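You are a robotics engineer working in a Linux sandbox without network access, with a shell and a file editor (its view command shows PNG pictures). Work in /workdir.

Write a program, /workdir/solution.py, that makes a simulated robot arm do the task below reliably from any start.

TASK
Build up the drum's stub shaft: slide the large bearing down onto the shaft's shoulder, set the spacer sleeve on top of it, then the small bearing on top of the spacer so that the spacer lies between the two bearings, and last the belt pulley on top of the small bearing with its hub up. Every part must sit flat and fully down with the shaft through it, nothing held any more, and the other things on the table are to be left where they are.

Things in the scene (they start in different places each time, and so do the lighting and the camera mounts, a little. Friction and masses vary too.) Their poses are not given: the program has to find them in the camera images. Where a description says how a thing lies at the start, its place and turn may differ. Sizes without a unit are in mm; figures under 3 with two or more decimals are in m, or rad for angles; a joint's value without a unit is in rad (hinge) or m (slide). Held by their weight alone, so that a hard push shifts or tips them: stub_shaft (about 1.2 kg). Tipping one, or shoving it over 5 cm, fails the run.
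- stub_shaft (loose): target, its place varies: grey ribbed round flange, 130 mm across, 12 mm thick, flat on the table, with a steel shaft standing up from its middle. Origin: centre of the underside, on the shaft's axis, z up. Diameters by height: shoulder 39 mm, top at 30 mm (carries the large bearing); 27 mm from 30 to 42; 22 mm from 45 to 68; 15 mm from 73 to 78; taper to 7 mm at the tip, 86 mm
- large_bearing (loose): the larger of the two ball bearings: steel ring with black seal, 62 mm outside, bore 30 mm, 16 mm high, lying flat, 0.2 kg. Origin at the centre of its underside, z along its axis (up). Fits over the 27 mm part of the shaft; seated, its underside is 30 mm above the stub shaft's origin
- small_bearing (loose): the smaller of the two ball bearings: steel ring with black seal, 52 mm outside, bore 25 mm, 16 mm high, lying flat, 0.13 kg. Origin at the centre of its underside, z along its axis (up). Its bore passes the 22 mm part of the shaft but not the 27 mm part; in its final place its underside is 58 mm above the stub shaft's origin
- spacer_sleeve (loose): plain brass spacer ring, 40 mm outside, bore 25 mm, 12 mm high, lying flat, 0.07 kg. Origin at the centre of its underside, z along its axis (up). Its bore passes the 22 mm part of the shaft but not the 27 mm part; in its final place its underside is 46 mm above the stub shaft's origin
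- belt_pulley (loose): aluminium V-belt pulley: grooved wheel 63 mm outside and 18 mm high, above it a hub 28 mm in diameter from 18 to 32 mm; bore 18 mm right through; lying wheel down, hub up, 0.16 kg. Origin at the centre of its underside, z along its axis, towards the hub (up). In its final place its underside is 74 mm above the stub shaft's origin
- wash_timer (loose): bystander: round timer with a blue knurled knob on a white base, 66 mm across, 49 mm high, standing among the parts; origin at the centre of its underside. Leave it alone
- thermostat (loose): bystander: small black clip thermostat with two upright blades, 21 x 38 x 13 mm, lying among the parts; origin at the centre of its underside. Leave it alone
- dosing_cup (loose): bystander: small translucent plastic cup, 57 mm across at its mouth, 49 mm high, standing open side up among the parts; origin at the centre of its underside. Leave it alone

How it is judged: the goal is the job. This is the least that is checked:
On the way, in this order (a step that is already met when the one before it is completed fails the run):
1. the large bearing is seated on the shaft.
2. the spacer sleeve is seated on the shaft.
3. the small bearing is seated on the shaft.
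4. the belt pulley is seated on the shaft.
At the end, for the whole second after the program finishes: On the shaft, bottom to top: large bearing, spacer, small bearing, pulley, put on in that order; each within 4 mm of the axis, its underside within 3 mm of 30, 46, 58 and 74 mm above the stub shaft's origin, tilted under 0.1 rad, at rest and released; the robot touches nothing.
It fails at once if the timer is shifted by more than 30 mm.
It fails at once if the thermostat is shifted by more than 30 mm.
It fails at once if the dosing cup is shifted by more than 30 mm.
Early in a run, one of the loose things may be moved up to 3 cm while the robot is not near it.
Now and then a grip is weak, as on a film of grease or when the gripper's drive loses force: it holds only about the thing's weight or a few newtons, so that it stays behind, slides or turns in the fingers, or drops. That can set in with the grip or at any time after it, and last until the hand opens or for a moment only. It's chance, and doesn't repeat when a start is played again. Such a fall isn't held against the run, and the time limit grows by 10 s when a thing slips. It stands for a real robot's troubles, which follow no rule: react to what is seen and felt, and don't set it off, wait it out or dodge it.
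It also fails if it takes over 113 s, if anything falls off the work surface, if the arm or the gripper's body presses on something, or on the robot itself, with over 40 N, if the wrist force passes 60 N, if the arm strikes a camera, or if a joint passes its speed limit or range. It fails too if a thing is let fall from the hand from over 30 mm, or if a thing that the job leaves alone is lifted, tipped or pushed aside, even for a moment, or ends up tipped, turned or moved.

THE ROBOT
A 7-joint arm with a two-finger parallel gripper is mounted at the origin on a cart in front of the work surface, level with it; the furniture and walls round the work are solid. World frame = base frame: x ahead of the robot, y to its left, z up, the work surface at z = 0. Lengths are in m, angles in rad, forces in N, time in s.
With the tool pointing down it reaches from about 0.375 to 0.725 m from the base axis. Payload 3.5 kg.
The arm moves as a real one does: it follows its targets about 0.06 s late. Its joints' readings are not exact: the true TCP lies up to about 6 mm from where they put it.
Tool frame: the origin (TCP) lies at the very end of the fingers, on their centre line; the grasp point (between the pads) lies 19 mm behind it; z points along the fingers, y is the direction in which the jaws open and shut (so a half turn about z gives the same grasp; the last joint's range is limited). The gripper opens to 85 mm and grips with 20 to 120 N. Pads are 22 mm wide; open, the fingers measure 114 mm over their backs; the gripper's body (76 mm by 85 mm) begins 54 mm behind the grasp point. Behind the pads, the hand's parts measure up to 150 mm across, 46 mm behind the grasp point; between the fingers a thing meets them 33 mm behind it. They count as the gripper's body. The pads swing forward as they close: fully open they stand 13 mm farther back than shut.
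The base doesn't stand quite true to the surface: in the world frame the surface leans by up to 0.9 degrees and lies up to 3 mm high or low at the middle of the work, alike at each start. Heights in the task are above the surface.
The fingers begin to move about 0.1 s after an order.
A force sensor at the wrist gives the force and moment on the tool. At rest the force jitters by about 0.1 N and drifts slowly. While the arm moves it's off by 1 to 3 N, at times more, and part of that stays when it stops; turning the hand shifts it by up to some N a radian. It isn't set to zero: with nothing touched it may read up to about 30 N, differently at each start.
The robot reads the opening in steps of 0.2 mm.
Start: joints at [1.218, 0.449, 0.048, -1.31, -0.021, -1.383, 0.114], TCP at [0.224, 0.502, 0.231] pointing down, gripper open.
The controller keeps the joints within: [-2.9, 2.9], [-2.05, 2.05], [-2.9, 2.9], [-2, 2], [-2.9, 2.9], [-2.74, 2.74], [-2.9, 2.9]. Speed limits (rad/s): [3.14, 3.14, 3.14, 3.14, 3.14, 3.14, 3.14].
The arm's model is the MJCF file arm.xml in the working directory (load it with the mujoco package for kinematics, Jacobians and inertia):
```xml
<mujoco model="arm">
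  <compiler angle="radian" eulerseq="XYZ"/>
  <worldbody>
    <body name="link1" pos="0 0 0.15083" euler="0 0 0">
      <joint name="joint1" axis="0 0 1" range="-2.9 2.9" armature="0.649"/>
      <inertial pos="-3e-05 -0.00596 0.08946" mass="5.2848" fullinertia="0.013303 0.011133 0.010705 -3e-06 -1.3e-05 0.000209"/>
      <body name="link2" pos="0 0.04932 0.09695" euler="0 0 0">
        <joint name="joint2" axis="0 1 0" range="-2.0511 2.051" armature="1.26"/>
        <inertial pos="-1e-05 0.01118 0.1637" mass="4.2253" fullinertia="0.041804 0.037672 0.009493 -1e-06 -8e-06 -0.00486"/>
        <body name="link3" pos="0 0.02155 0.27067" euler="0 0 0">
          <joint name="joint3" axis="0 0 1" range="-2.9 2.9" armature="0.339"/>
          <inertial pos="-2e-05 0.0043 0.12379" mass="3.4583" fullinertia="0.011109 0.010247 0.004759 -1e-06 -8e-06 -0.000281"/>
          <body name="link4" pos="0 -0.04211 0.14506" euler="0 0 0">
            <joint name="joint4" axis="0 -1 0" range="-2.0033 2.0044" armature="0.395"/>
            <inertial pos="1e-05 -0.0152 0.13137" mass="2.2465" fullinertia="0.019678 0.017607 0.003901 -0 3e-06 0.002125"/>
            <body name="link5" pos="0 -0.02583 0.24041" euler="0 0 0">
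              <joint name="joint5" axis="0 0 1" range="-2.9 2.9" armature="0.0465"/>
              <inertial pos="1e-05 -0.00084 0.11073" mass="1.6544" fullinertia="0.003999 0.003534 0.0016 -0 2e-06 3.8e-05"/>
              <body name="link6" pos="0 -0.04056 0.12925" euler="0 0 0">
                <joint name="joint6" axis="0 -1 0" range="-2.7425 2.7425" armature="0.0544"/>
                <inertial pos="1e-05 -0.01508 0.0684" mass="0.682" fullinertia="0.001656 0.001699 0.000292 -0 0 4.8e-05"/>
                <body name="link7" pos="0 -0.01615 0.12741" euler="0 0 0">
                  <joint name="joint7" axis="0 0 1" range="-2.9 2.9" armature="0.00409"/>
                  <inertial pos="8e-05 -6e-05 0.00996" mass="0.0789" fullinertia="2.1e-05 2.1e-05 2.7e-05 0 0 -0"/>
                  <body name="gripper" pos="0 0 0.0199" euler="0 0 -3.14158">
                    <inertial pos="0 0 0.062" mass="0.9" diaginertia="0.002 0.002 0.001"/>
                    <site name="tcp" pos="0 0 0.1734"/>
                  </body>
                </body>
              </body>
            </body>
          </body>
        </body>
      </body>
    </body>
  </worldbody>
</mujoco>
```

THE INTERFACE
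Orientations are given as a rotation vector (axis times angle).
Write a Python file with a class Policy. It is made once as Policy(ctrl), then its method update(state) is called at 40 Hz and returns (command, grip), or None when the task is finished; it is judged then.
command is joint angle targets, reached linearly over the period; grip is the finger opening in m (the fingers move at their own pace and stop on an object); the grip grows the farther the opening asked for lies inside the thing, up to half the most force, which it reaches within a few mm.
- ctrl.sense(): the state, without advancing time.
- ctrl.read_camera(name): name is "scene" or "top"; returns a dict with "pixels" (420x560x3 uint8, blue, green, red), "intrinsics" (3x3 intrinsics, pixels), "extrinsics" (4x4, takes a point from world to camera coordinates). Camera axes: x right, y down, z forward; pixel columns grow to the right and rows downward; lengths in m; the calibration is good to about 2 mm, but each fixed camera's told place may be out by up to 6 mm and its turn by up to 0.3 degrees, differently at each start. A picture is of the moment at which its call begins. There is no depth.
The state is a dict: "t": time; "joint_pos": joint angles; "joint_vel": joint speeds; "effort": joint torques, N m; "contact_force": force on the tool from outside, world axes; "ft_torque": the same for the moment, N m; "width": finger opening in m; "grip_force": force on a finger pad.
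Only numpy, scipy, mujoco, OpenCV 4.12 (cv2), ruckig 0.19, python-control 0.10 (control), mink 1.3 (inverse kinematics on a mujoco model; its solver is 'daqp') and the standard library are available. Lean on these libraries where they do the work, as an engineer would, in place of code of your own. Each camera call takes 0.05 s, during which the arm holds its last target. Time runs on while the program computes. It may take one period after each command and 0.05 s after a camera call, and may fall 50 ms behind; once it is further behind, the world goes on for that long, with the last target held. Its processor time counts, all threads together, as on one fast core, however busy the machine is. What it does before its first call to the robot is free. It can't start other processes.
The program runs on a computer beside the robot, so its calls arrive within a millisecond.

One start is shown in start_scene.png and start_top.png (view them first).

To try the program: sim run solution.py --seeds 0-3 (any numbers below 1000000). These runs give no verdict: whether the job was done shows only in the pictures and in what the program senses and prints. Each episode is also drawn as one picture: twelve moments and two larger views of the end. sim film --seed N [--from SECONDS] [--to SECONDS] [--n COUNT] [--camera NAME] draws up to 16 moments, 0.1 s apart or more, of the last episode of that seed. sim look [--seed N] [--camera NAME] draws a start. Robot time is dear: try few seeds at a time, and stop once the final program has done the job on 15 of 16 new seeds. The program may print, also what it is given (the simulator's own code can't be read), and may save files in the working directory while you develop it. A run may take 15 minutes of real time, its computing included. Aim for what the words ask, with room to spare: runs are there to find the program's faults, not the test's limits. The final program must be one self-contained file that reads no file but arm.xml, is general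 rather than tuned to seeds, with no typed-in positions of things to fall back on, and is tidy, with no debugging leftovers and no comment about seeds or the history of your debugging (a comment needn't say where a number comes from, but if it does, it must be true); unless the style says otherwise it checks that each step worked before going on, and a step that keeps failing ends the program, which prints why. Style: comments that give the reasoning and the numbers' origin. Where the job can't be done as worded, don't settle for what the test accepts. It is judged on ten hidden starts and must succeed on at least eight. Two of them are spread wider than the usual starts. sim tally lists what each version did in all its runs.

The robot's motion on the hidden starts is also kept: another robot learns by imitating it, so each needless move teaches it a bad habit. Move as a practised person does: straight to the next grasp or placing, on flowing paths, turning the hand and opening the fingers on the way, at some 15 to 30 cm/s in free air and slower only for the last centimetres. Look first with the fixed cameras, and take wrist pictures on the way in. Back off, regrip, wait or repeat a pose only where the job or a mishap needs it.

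View /workdir/start_scene.png

View /workdir/start_top.png

```bash
cd /workdir; ls -la; cat arm.xml | head -5; sim --help; nproc; python -V
```

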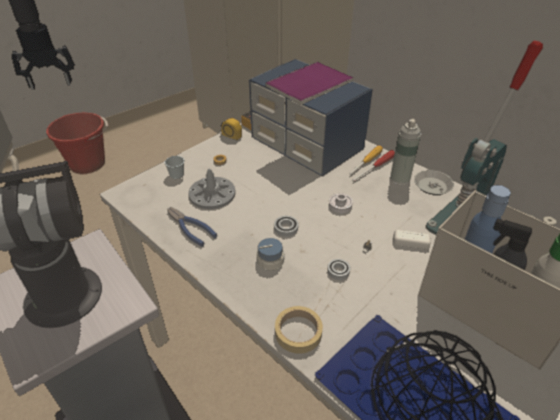

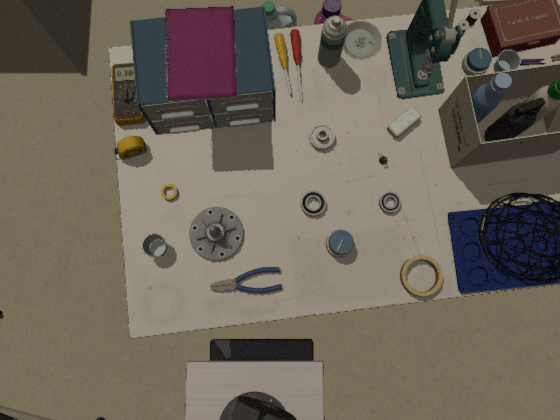

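```text
total 672
drwxr-xr-x  3 agent agent   4096 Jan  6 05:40 .
drwxr-xr-x 23 root  root    4096 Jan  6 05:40 ..
-rw-r--r--  1 agent agent   2422 Jan  1  1970 arm.xml
drwxr-xr-x  2 agent agent   4096 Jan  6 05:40 pics
-rw-r--r--  1 agent agent 303542 Jan  1  1970 start_scene.png
-rw-r--r--  1 agent agent 360460 Jan  1  1970 start_top.png
<mujoco model="arm">
  <compiler angle="radian" eulerseq="XYZ"/>
  <worldbody>
    <body name="link1" pos="0 0 0.15083" euler="0 0 0">
      <joint name="joint1" axis="0 0 1" range="-2.9 2.9" armature="0.649"/>
usage: sim [-h] {run,look,film,tally} ...

positional arguments:
  {run,look,film,tally}

options:
  -h, --help            show this help message and exit
4
Python 3.13.15
```

```bash
cd /workdir; sim run --help; sim look --help; sim film --help; sim tally; ls pics; for s in 0 1; do time sim look --seed $s; done; ls pics
```

```text
usage: sim run [-h] [--seeds SEEDS] [--film] program

positional arguments:
  program

options:
  -h, --help     show this help message and exit
  --seeds SEEDS
  --film
usage: sim look [-h] [--seed SEED] [--camera CAMERA]

options:
  -h, --help       show this help message and exit
  --seed SEED
  --camera CAMERA
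usage: sim film [-h] [--seed SEED] [--from START] [--to STOP] [--n N]
                [--camera CAMERA]

options:
  -h, --help       show this help message and exit
  --seed SEED
  --from START
  --to STOP
  --n N
  --camera CAMERA
no runs yet
picture: /workdir/pics/look_1.png
picture: /workdir/pics/look_2.png
look_1.png
look_2.png

real	0m3.431s
user	0m0.021s
sys	0m0.000s

real	0m1.930s
user	0m0.019s
sys	0m0.004s
```

View /workdir/pics/look_1.png

View /workdir/pics/look_2.png

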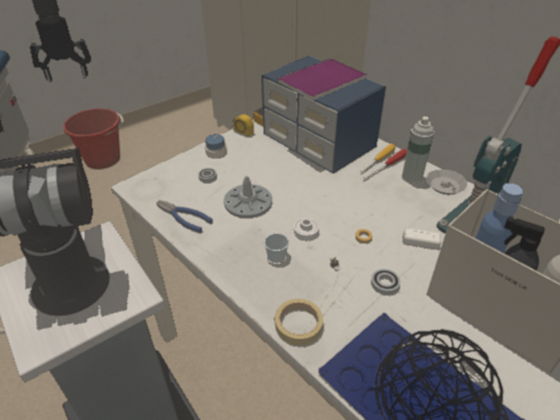

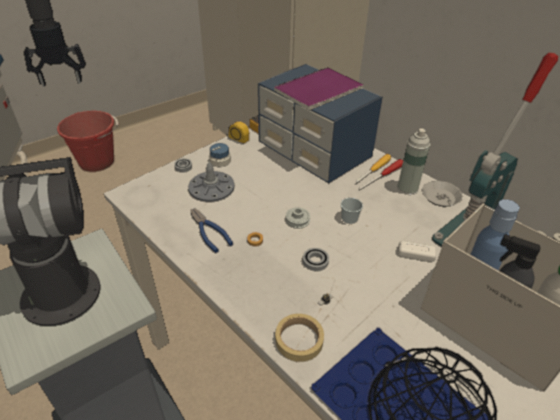

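```bash
mkdir -p /workdir/dev/cap; cd /workdir; cat > dev/cap.py <<'E'
import numpy as np, pickle, os, time, glob
class Policy:
    def __init__(s, ctrl):
        s.c=ctrl
    def update(s, st):
        d={'st':st}
        for k in range(2):
            for n in ('top','scene'):
                d[n,k]=s.c.read_camera(n)
        i=len(glob.glob('/workdir/dev/cap/*.pkl'))
        pickle.dump(d,open('/workdir/dev/cap/c%03d.pkl'%i,'wb'))
        np.set_printoptions(precision=4,suppress=True)
        print(i,st, os.getcwd())
        for n in ('top','scene'):
            E=np.array(d[n,0]['extrinsics']);print(n,d[n,0]['intrinsics'],np.linalg.inv(E))
        return None
E
time sim run dev/cap.py --seeds 0-1; ls dev/cap pics
```

```text
seed 0: ran (1.5 s)
  peaks (forces smoothed over 0.04 s; joint_speed as a share of its limit): {'wrist_N': 0.01, 'joint_speed': 0.0}
  printed:
    1 {'t': 0.0, 'joint_pos': array([ 1.2164,  0.4489,  0.0505, -1.31  , -0.0176, -1.3809,  0.1144]), 'joint_vel': array([-0.001 , -0.0008, -0.0007, -0.    ,  0.0004,  0.0023,  0.0002]), 'effort': array([  0.2068, -40.6645,  -2.1558,  17.6085,  -1.2333,  -0.0243,
             0.0104]), 'contact_force': array([ 2.2676,  4.0788, -6.8142]), 'ft_torque': array([ 0.0949, -0.1314, -0.0484]), 'grip_force': 0.0, 'width': 0.085293} /workdir
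    top [[554.996    0.     278.2224]
     [  0.     554.996  208.2455]
     [  0.       0.       1.    ]] [[ 0.0026 -0.9795  0.2016  0.2553]
     [-1.     -0.0017  0.0048 -0.0481]
     [-0.0043 -0.2016 -0.9795  1.3272]
     [ 0.      0.      0.      1.    ]]
    scene [[463.8547   0.     268.8357]
     [  0.     463.8547 204.2218]
     [  0.       0.       1.    ]] [[ 0.8125 -0.389   0.4341 -0.0222]
     [-0.5825 -0.5122  0.6312 -0.8201]
     [-0.0232 -0.7657 -0.6428  0.8022]
     [ 0.      0.      0.      1.    ]]
seed 1: ran (1.5 s)
  peaks (forces smoothed over 0.04 s; joint_speed as a share of its limit): {'wrist_N': 0.01, 'joint_speed': 0.0}
  printed:
    0 {'t': 0.0, 'joint_pos': array([ 1.2164,  0.449 ,  0.0505, -1.31  , -0.0176, -1.3808,  0.1143]), 'joint_vel': array([-0.0008, -0.0004,  0.0014,  0.0009,  0.0006,  0.0015,  0.0005]), 'effort': array([  0.2079, -40.6567,  -2.1521,  17.6178,  -1.2263,  -0.0213,
             0.0103]), 'contact_force': array([ 0.5302, -4.0877, -1.7625]), 'ft_torque': array([-0.0413,  0.0104, -0.0489]), 'grip_force': 0.0, 'width': 0.085293} /workdir
    top [[554.996    0.     278.2224]
     [  0.     554.996  208.2455]
     [  0.       0.       1.    ]] [[-0.019  -0.9839  0.1775  0.2551]
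     [-0.9998  0.0194  0.     -0.0588]
     [-0.0035 -0.1775 -0.9841  1.3227]
     [ 0.      0.      0.      1.    ]]
    scene [[463.8547   0.     268.8357]
     [  0.     463.8547 204.2218]
     [  0.       0.       1.    ]] [[ 0.8154 -0.3698  0.4453 -0.006 ]
     [-0.5788 -0.5209  0.6274 -0.8018]
     [ 0.     -0.7694 -0.6388  0.8051]
     [ 0.      0.      0.      1.    ]]
2 run
dev/cap:
c000.pkl
c001.pkl

pics:
look_1.png
look_2.png

real	0m3.239s
user	0m0.022s
sys	0m0.000s
```

```bash
cd /workdir; rm dev/cap/*; cat > dev/cap.py <<'E'
import numpy as np, pickle, zlib
class Policy:
    def __init__(s, ctrl):
        s.c=ctrl
    def update(s, st):
        d={'st':st}
        for k in range(2):
            for n in ('top','scene'):
                d[n,k]=s.c.read_camera(n)
        i='%08x'%zlib.crc32(np.array(d['top',0]['extrinsics']).tobytes())
        pickle.dump(d,open('/workdir/dev/cap/%s.pkl'%i,'wb'))
        print('ID',i)
        return None
E
sim run dev/cap.py --seeds 0-11 > dev/o.txt; python - <<'E'
import re,os
t=open('/workdir/dev/o.txt').read()
for s,i in re.findall(r'seed (\d+):.*?ID (\w+)',t,re.S):
    os.rename(f'/workdir/dev/cap/{i}.pkl',f'/workdir/dev/cap/s{int(s):03d}.pkl')
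E
ls dev/cap; cat > dev/v.py <<'E'
import pickle,glob,cv2,numpy as np
fs=sorted(glob.glob('/workdir/dev/cap/s*.pkl'))
ims=[pickle.load(open(f,'rb'))['top',0]['pixels'][40:360,80:500] for f in fs]
cv2.imwrite('/workdir/dev/m.png',np.vstack([np.hstack(ims[i:i+4]) for i in range(0,12,4)]))
d=pickle.load(open(fs[0],'rb'))
a=d['top',0]['pixels'].astype(float);b=d['top',1]['pixels'].astype(float);print((a-b).std()/2**.5)
cv2.imwrite('/workdir/dev/z1.png',cv2.resize(d['top',0]['pixels'][100:300,120:460],None,fx=5,fy=5,interpolation=cv2.INTER_CUBIC))
cv2.imwrite('/workdir/dev/z2.png',cv2.resize(d['scene',0]['pixels'][110:310,140:440],None,fx=5,fy=5,interpolation=cv2.INTER_CUBIC))
E
python dev/v.py
```

View /workdir/dev/m.png

View /workdir/dev/z1.png

View /workdir/dev/z2.png

```text
s000.pkl
s001.pkl
s002.pkl
s003.pkl
s004.pkl
s005.pkl
s006.pkl
s007.pkl
s008.pkl
s009.pkl
s010.pkl
s011.pkl
1.8440148206671405
```

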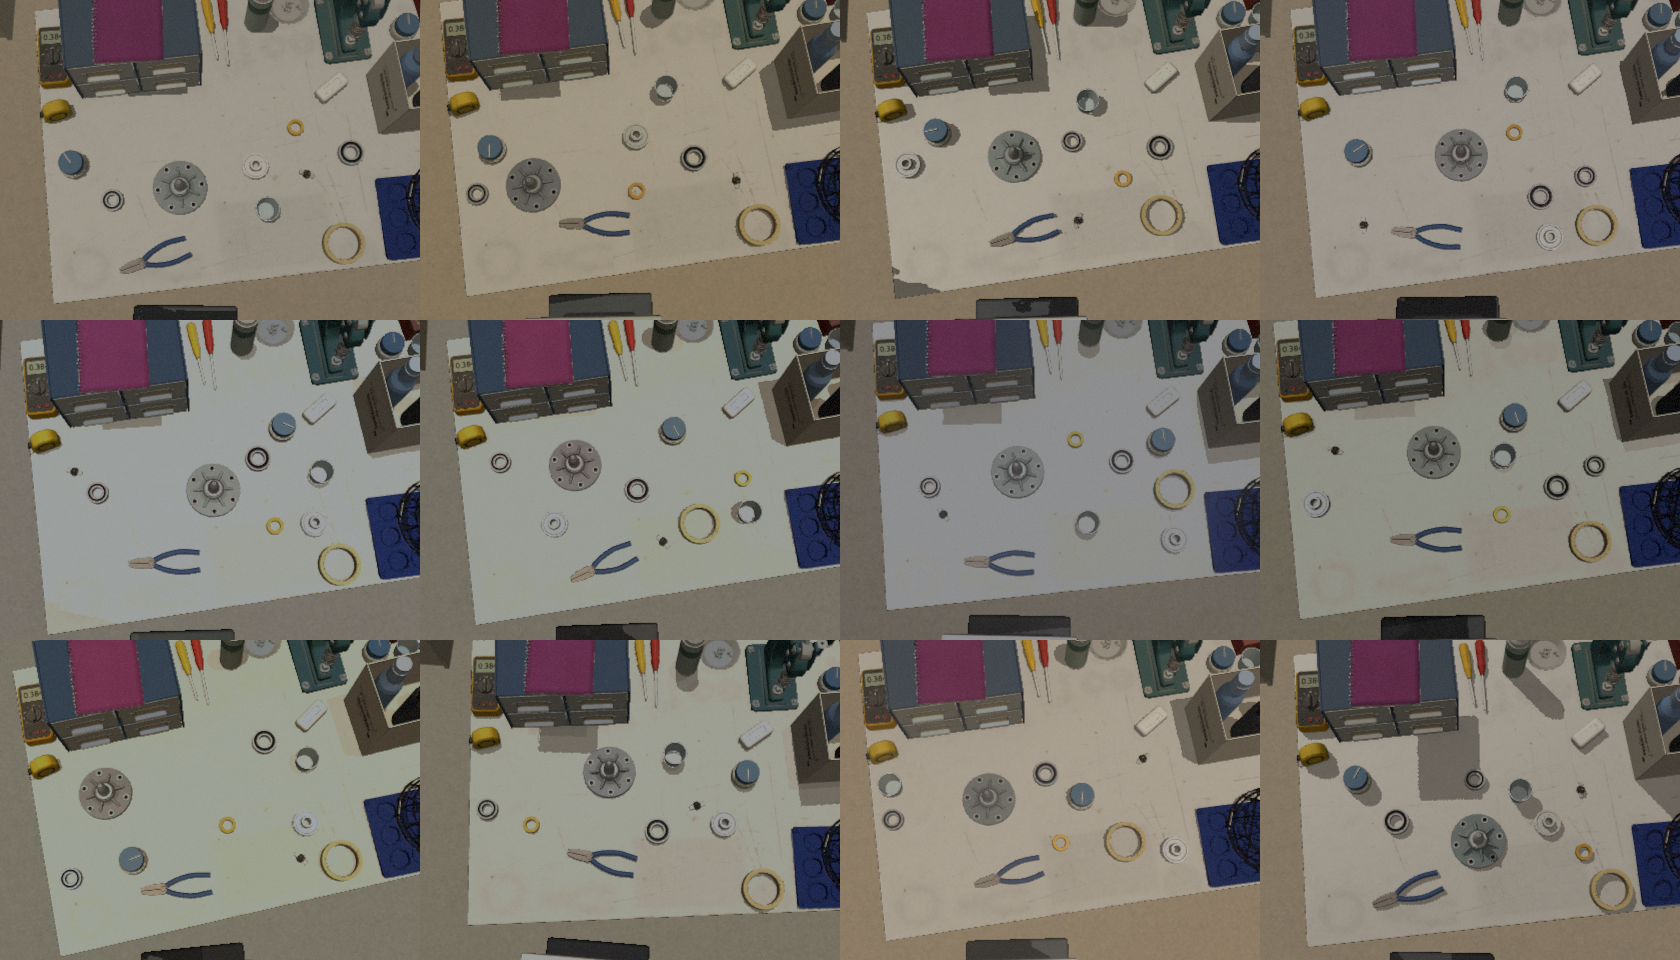

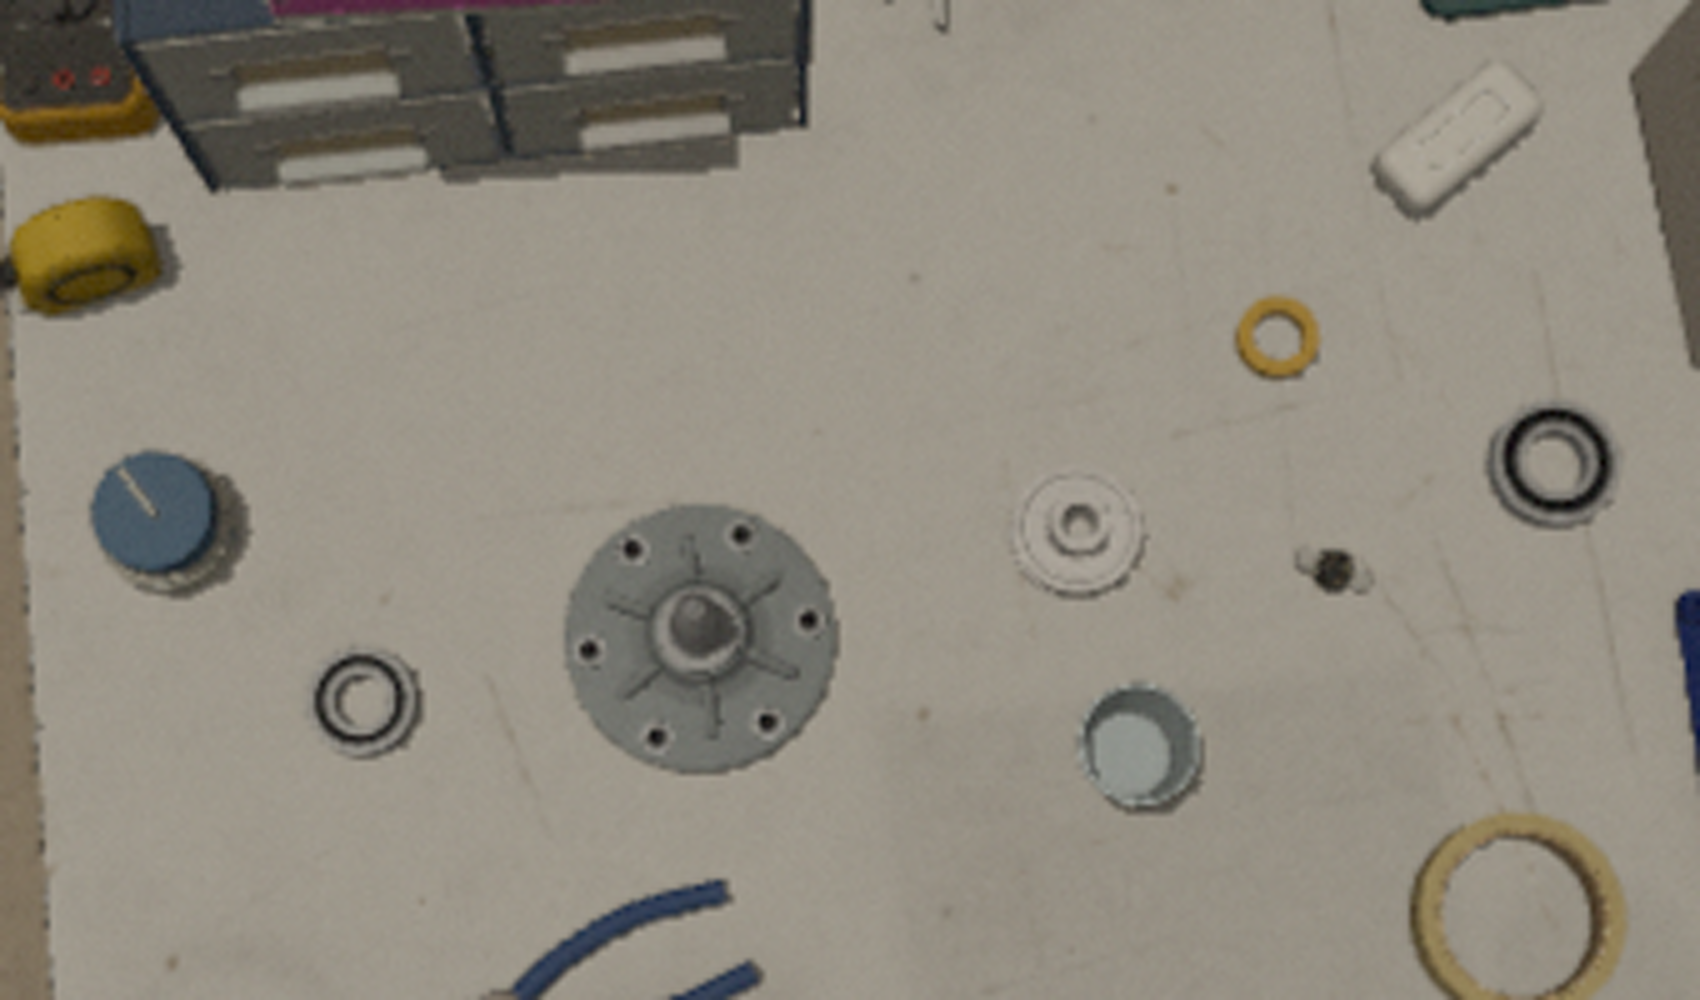

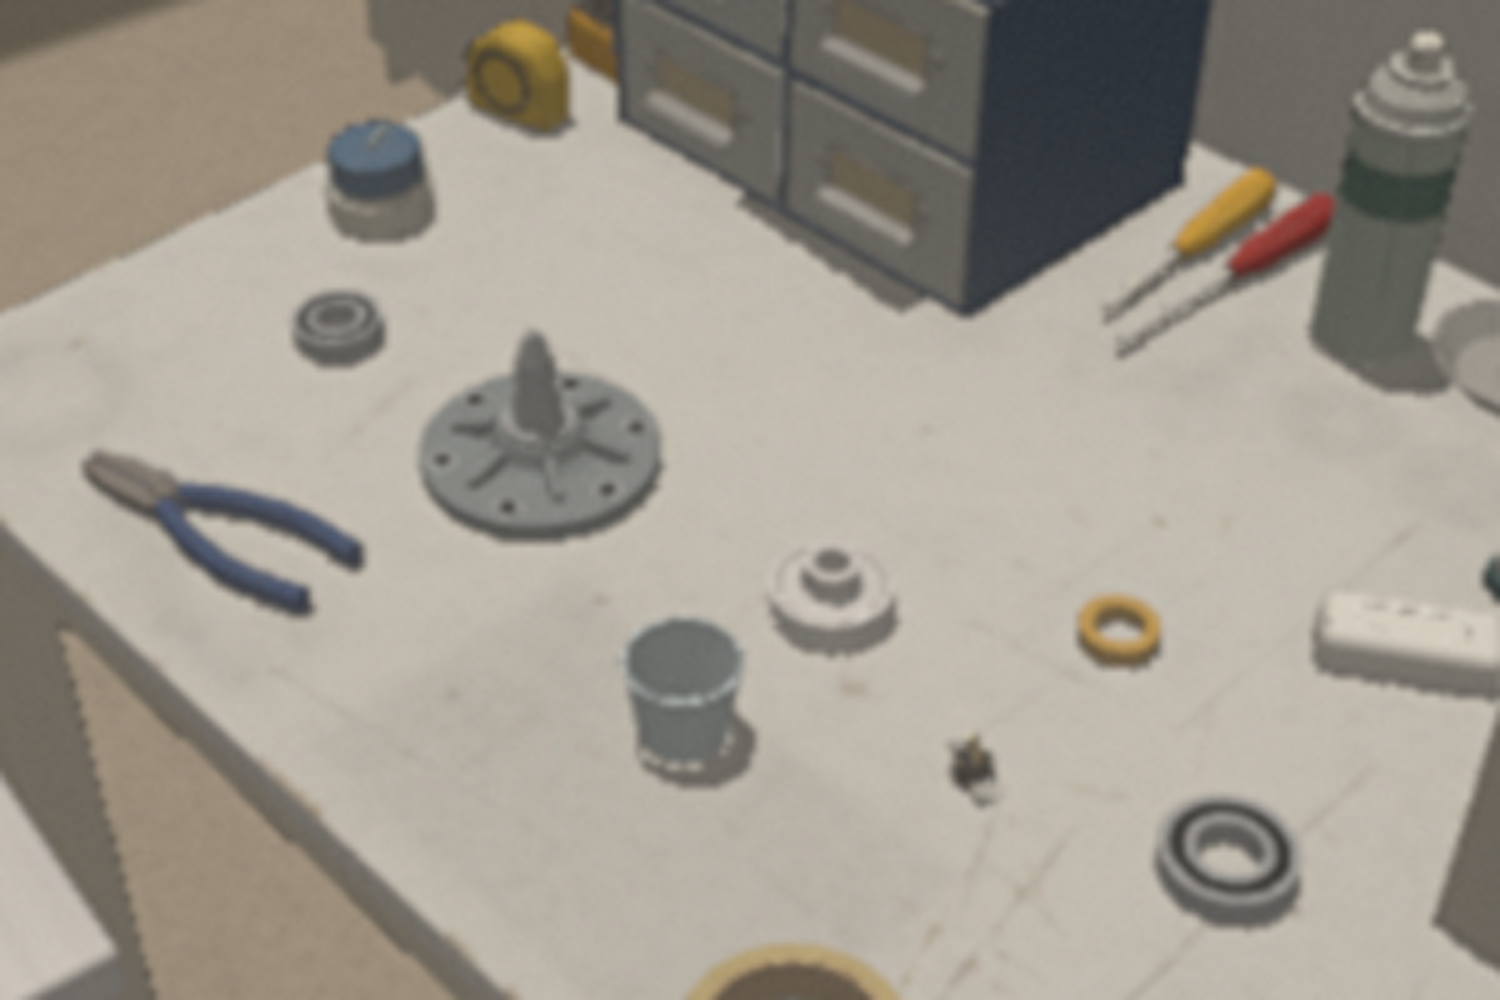

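```bash
cd /workdir; cat > dev/v.py <<'E'
import pickle,glob,cv2,numpy as np
np.set_printoptions(precision=4,suppress=True,linewidth=150)
fs=sorted(glob.glob('/workdir/dev/cap/s*.pkl'))
def rect(c,z=0,res=.0015):
    K=np.array(c['intrinsics']);E=np.array(c['extrinsics'])
    A=np.array([[0,-res,.85],[-res,0,.5],[0,0,z],[0,0,1]])
    return cv2.warpPerspective(c['pixels'],K@E[:3]@A,(int(1/res),int(.6/res)),flags=cv2.INTER_LINEAR|cv2.WARP_INVERSE_MAP)
o=[]
for f in fs:
    d=pickle.load(open(f,'rb'));print(d['st']['joint_pos'],np.linalg.inv(d['top',0]['extrinsics'])[:3,3],np.linalg.inv(d['scene',0]['extrinsics'])[:3,3])
for i in (0,4,7):
    d=pickle.load(open(fs[i],'rb'))
    r=[rect(d[n,0]) for n in('top','scene')]
    for im in r:
        for x in np.arange(.3,.85,.1):
            for y in np.arange(-.4,.45,.1):
                cv2.circle(im,(int((.5-y)/.0015),int((.85-x)/.0015)),2,(0,0,255),-1)
    o.append(np.hstack(r))
cv2.imwrite('/workdir/dev/m.png',np.vstack(o))
E
python dev/v.py
```

View /workdir/dev/m.png

```text
[ 1.2164  0.4489  0.0505 -1.31   -0.0176 -1.3809  0.1144] [ 0.2553 -0.0481  1.3272] [-0.0222 -0.8201  0.8022]
[ 1.2164  0.449   0.0505 -1.31   -0.0176 -1.3808  0.1143] [ 0.2551 -0.0588  1.3227] [-0.006  -0.8018  0.8051]
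[ 1.2165  0.449   0.0505 -1.31   -0.0176 -1.3808  0.1144] [ 0.2411 -0.0665  1.3514] [-0.0269 -0.8205  0.8107]
[ 1.2164  0.449   0.0505 -1.31   -0.0175 -1.3808  0.1144] [ 0.2564 -0.0669  1.3464] [-0.0174 -0.8088  0.8151]
[ 1.2164  0.449   0.0505 -1.3099 -0.0175 -1.3808  0.1143] [ 0.2573 -0.0605  1.3193] [-0.011  -0.7981  0.8267]
[ 1.2164  0.4489  0.0505 -1.31   -0.0175 -1.3809  0.1143] [ 0.2315 -0.0606  1.3491] [-0.0153 -0.7925  0.8037]
[ 1.2164  0.4489  0.0505 -1.31   -0.0176 -1.3808  0.1143] [ 0.2393 -0.0793  1.3499] [-0.0047 -0.7924  0.8278]
[ 1.2164  0.449   0.0505 -1.31   -0.0175 -1.3808  0.1143] [ 0.2564 -0.0498  1.3195] [-0.0361 -0.8134  0.799 ]
[ 1.2164  0.4489  0.0504 -1.3099 -0.0175 -1.3808  0.1144] [ 0.2304 -0.054   1.341 ] [-0.0372 -0.8008  0.8223]
[ 1.2165  0.4489  0.0505 -1.3099 -0.0176 -1.3808  0.1144] [ 0.2291 -0.0653  1.3463] [-0.0256 -0.788   0.8029]
[ 1.2164  0.449   0.0505 -1.3099 -0.0175 -1.3808  0.1143] [ 0.2441 -0.0643  1.3529] [-0.0353 -0.799   0.8011]
[ 1.2165  0.4489  0.0504 -1.3101 -0.0175 -1.3808  0.1143] [ 0.2326 -0.0618  1.3204] [-0.035  -0.7965  0.8231]
```

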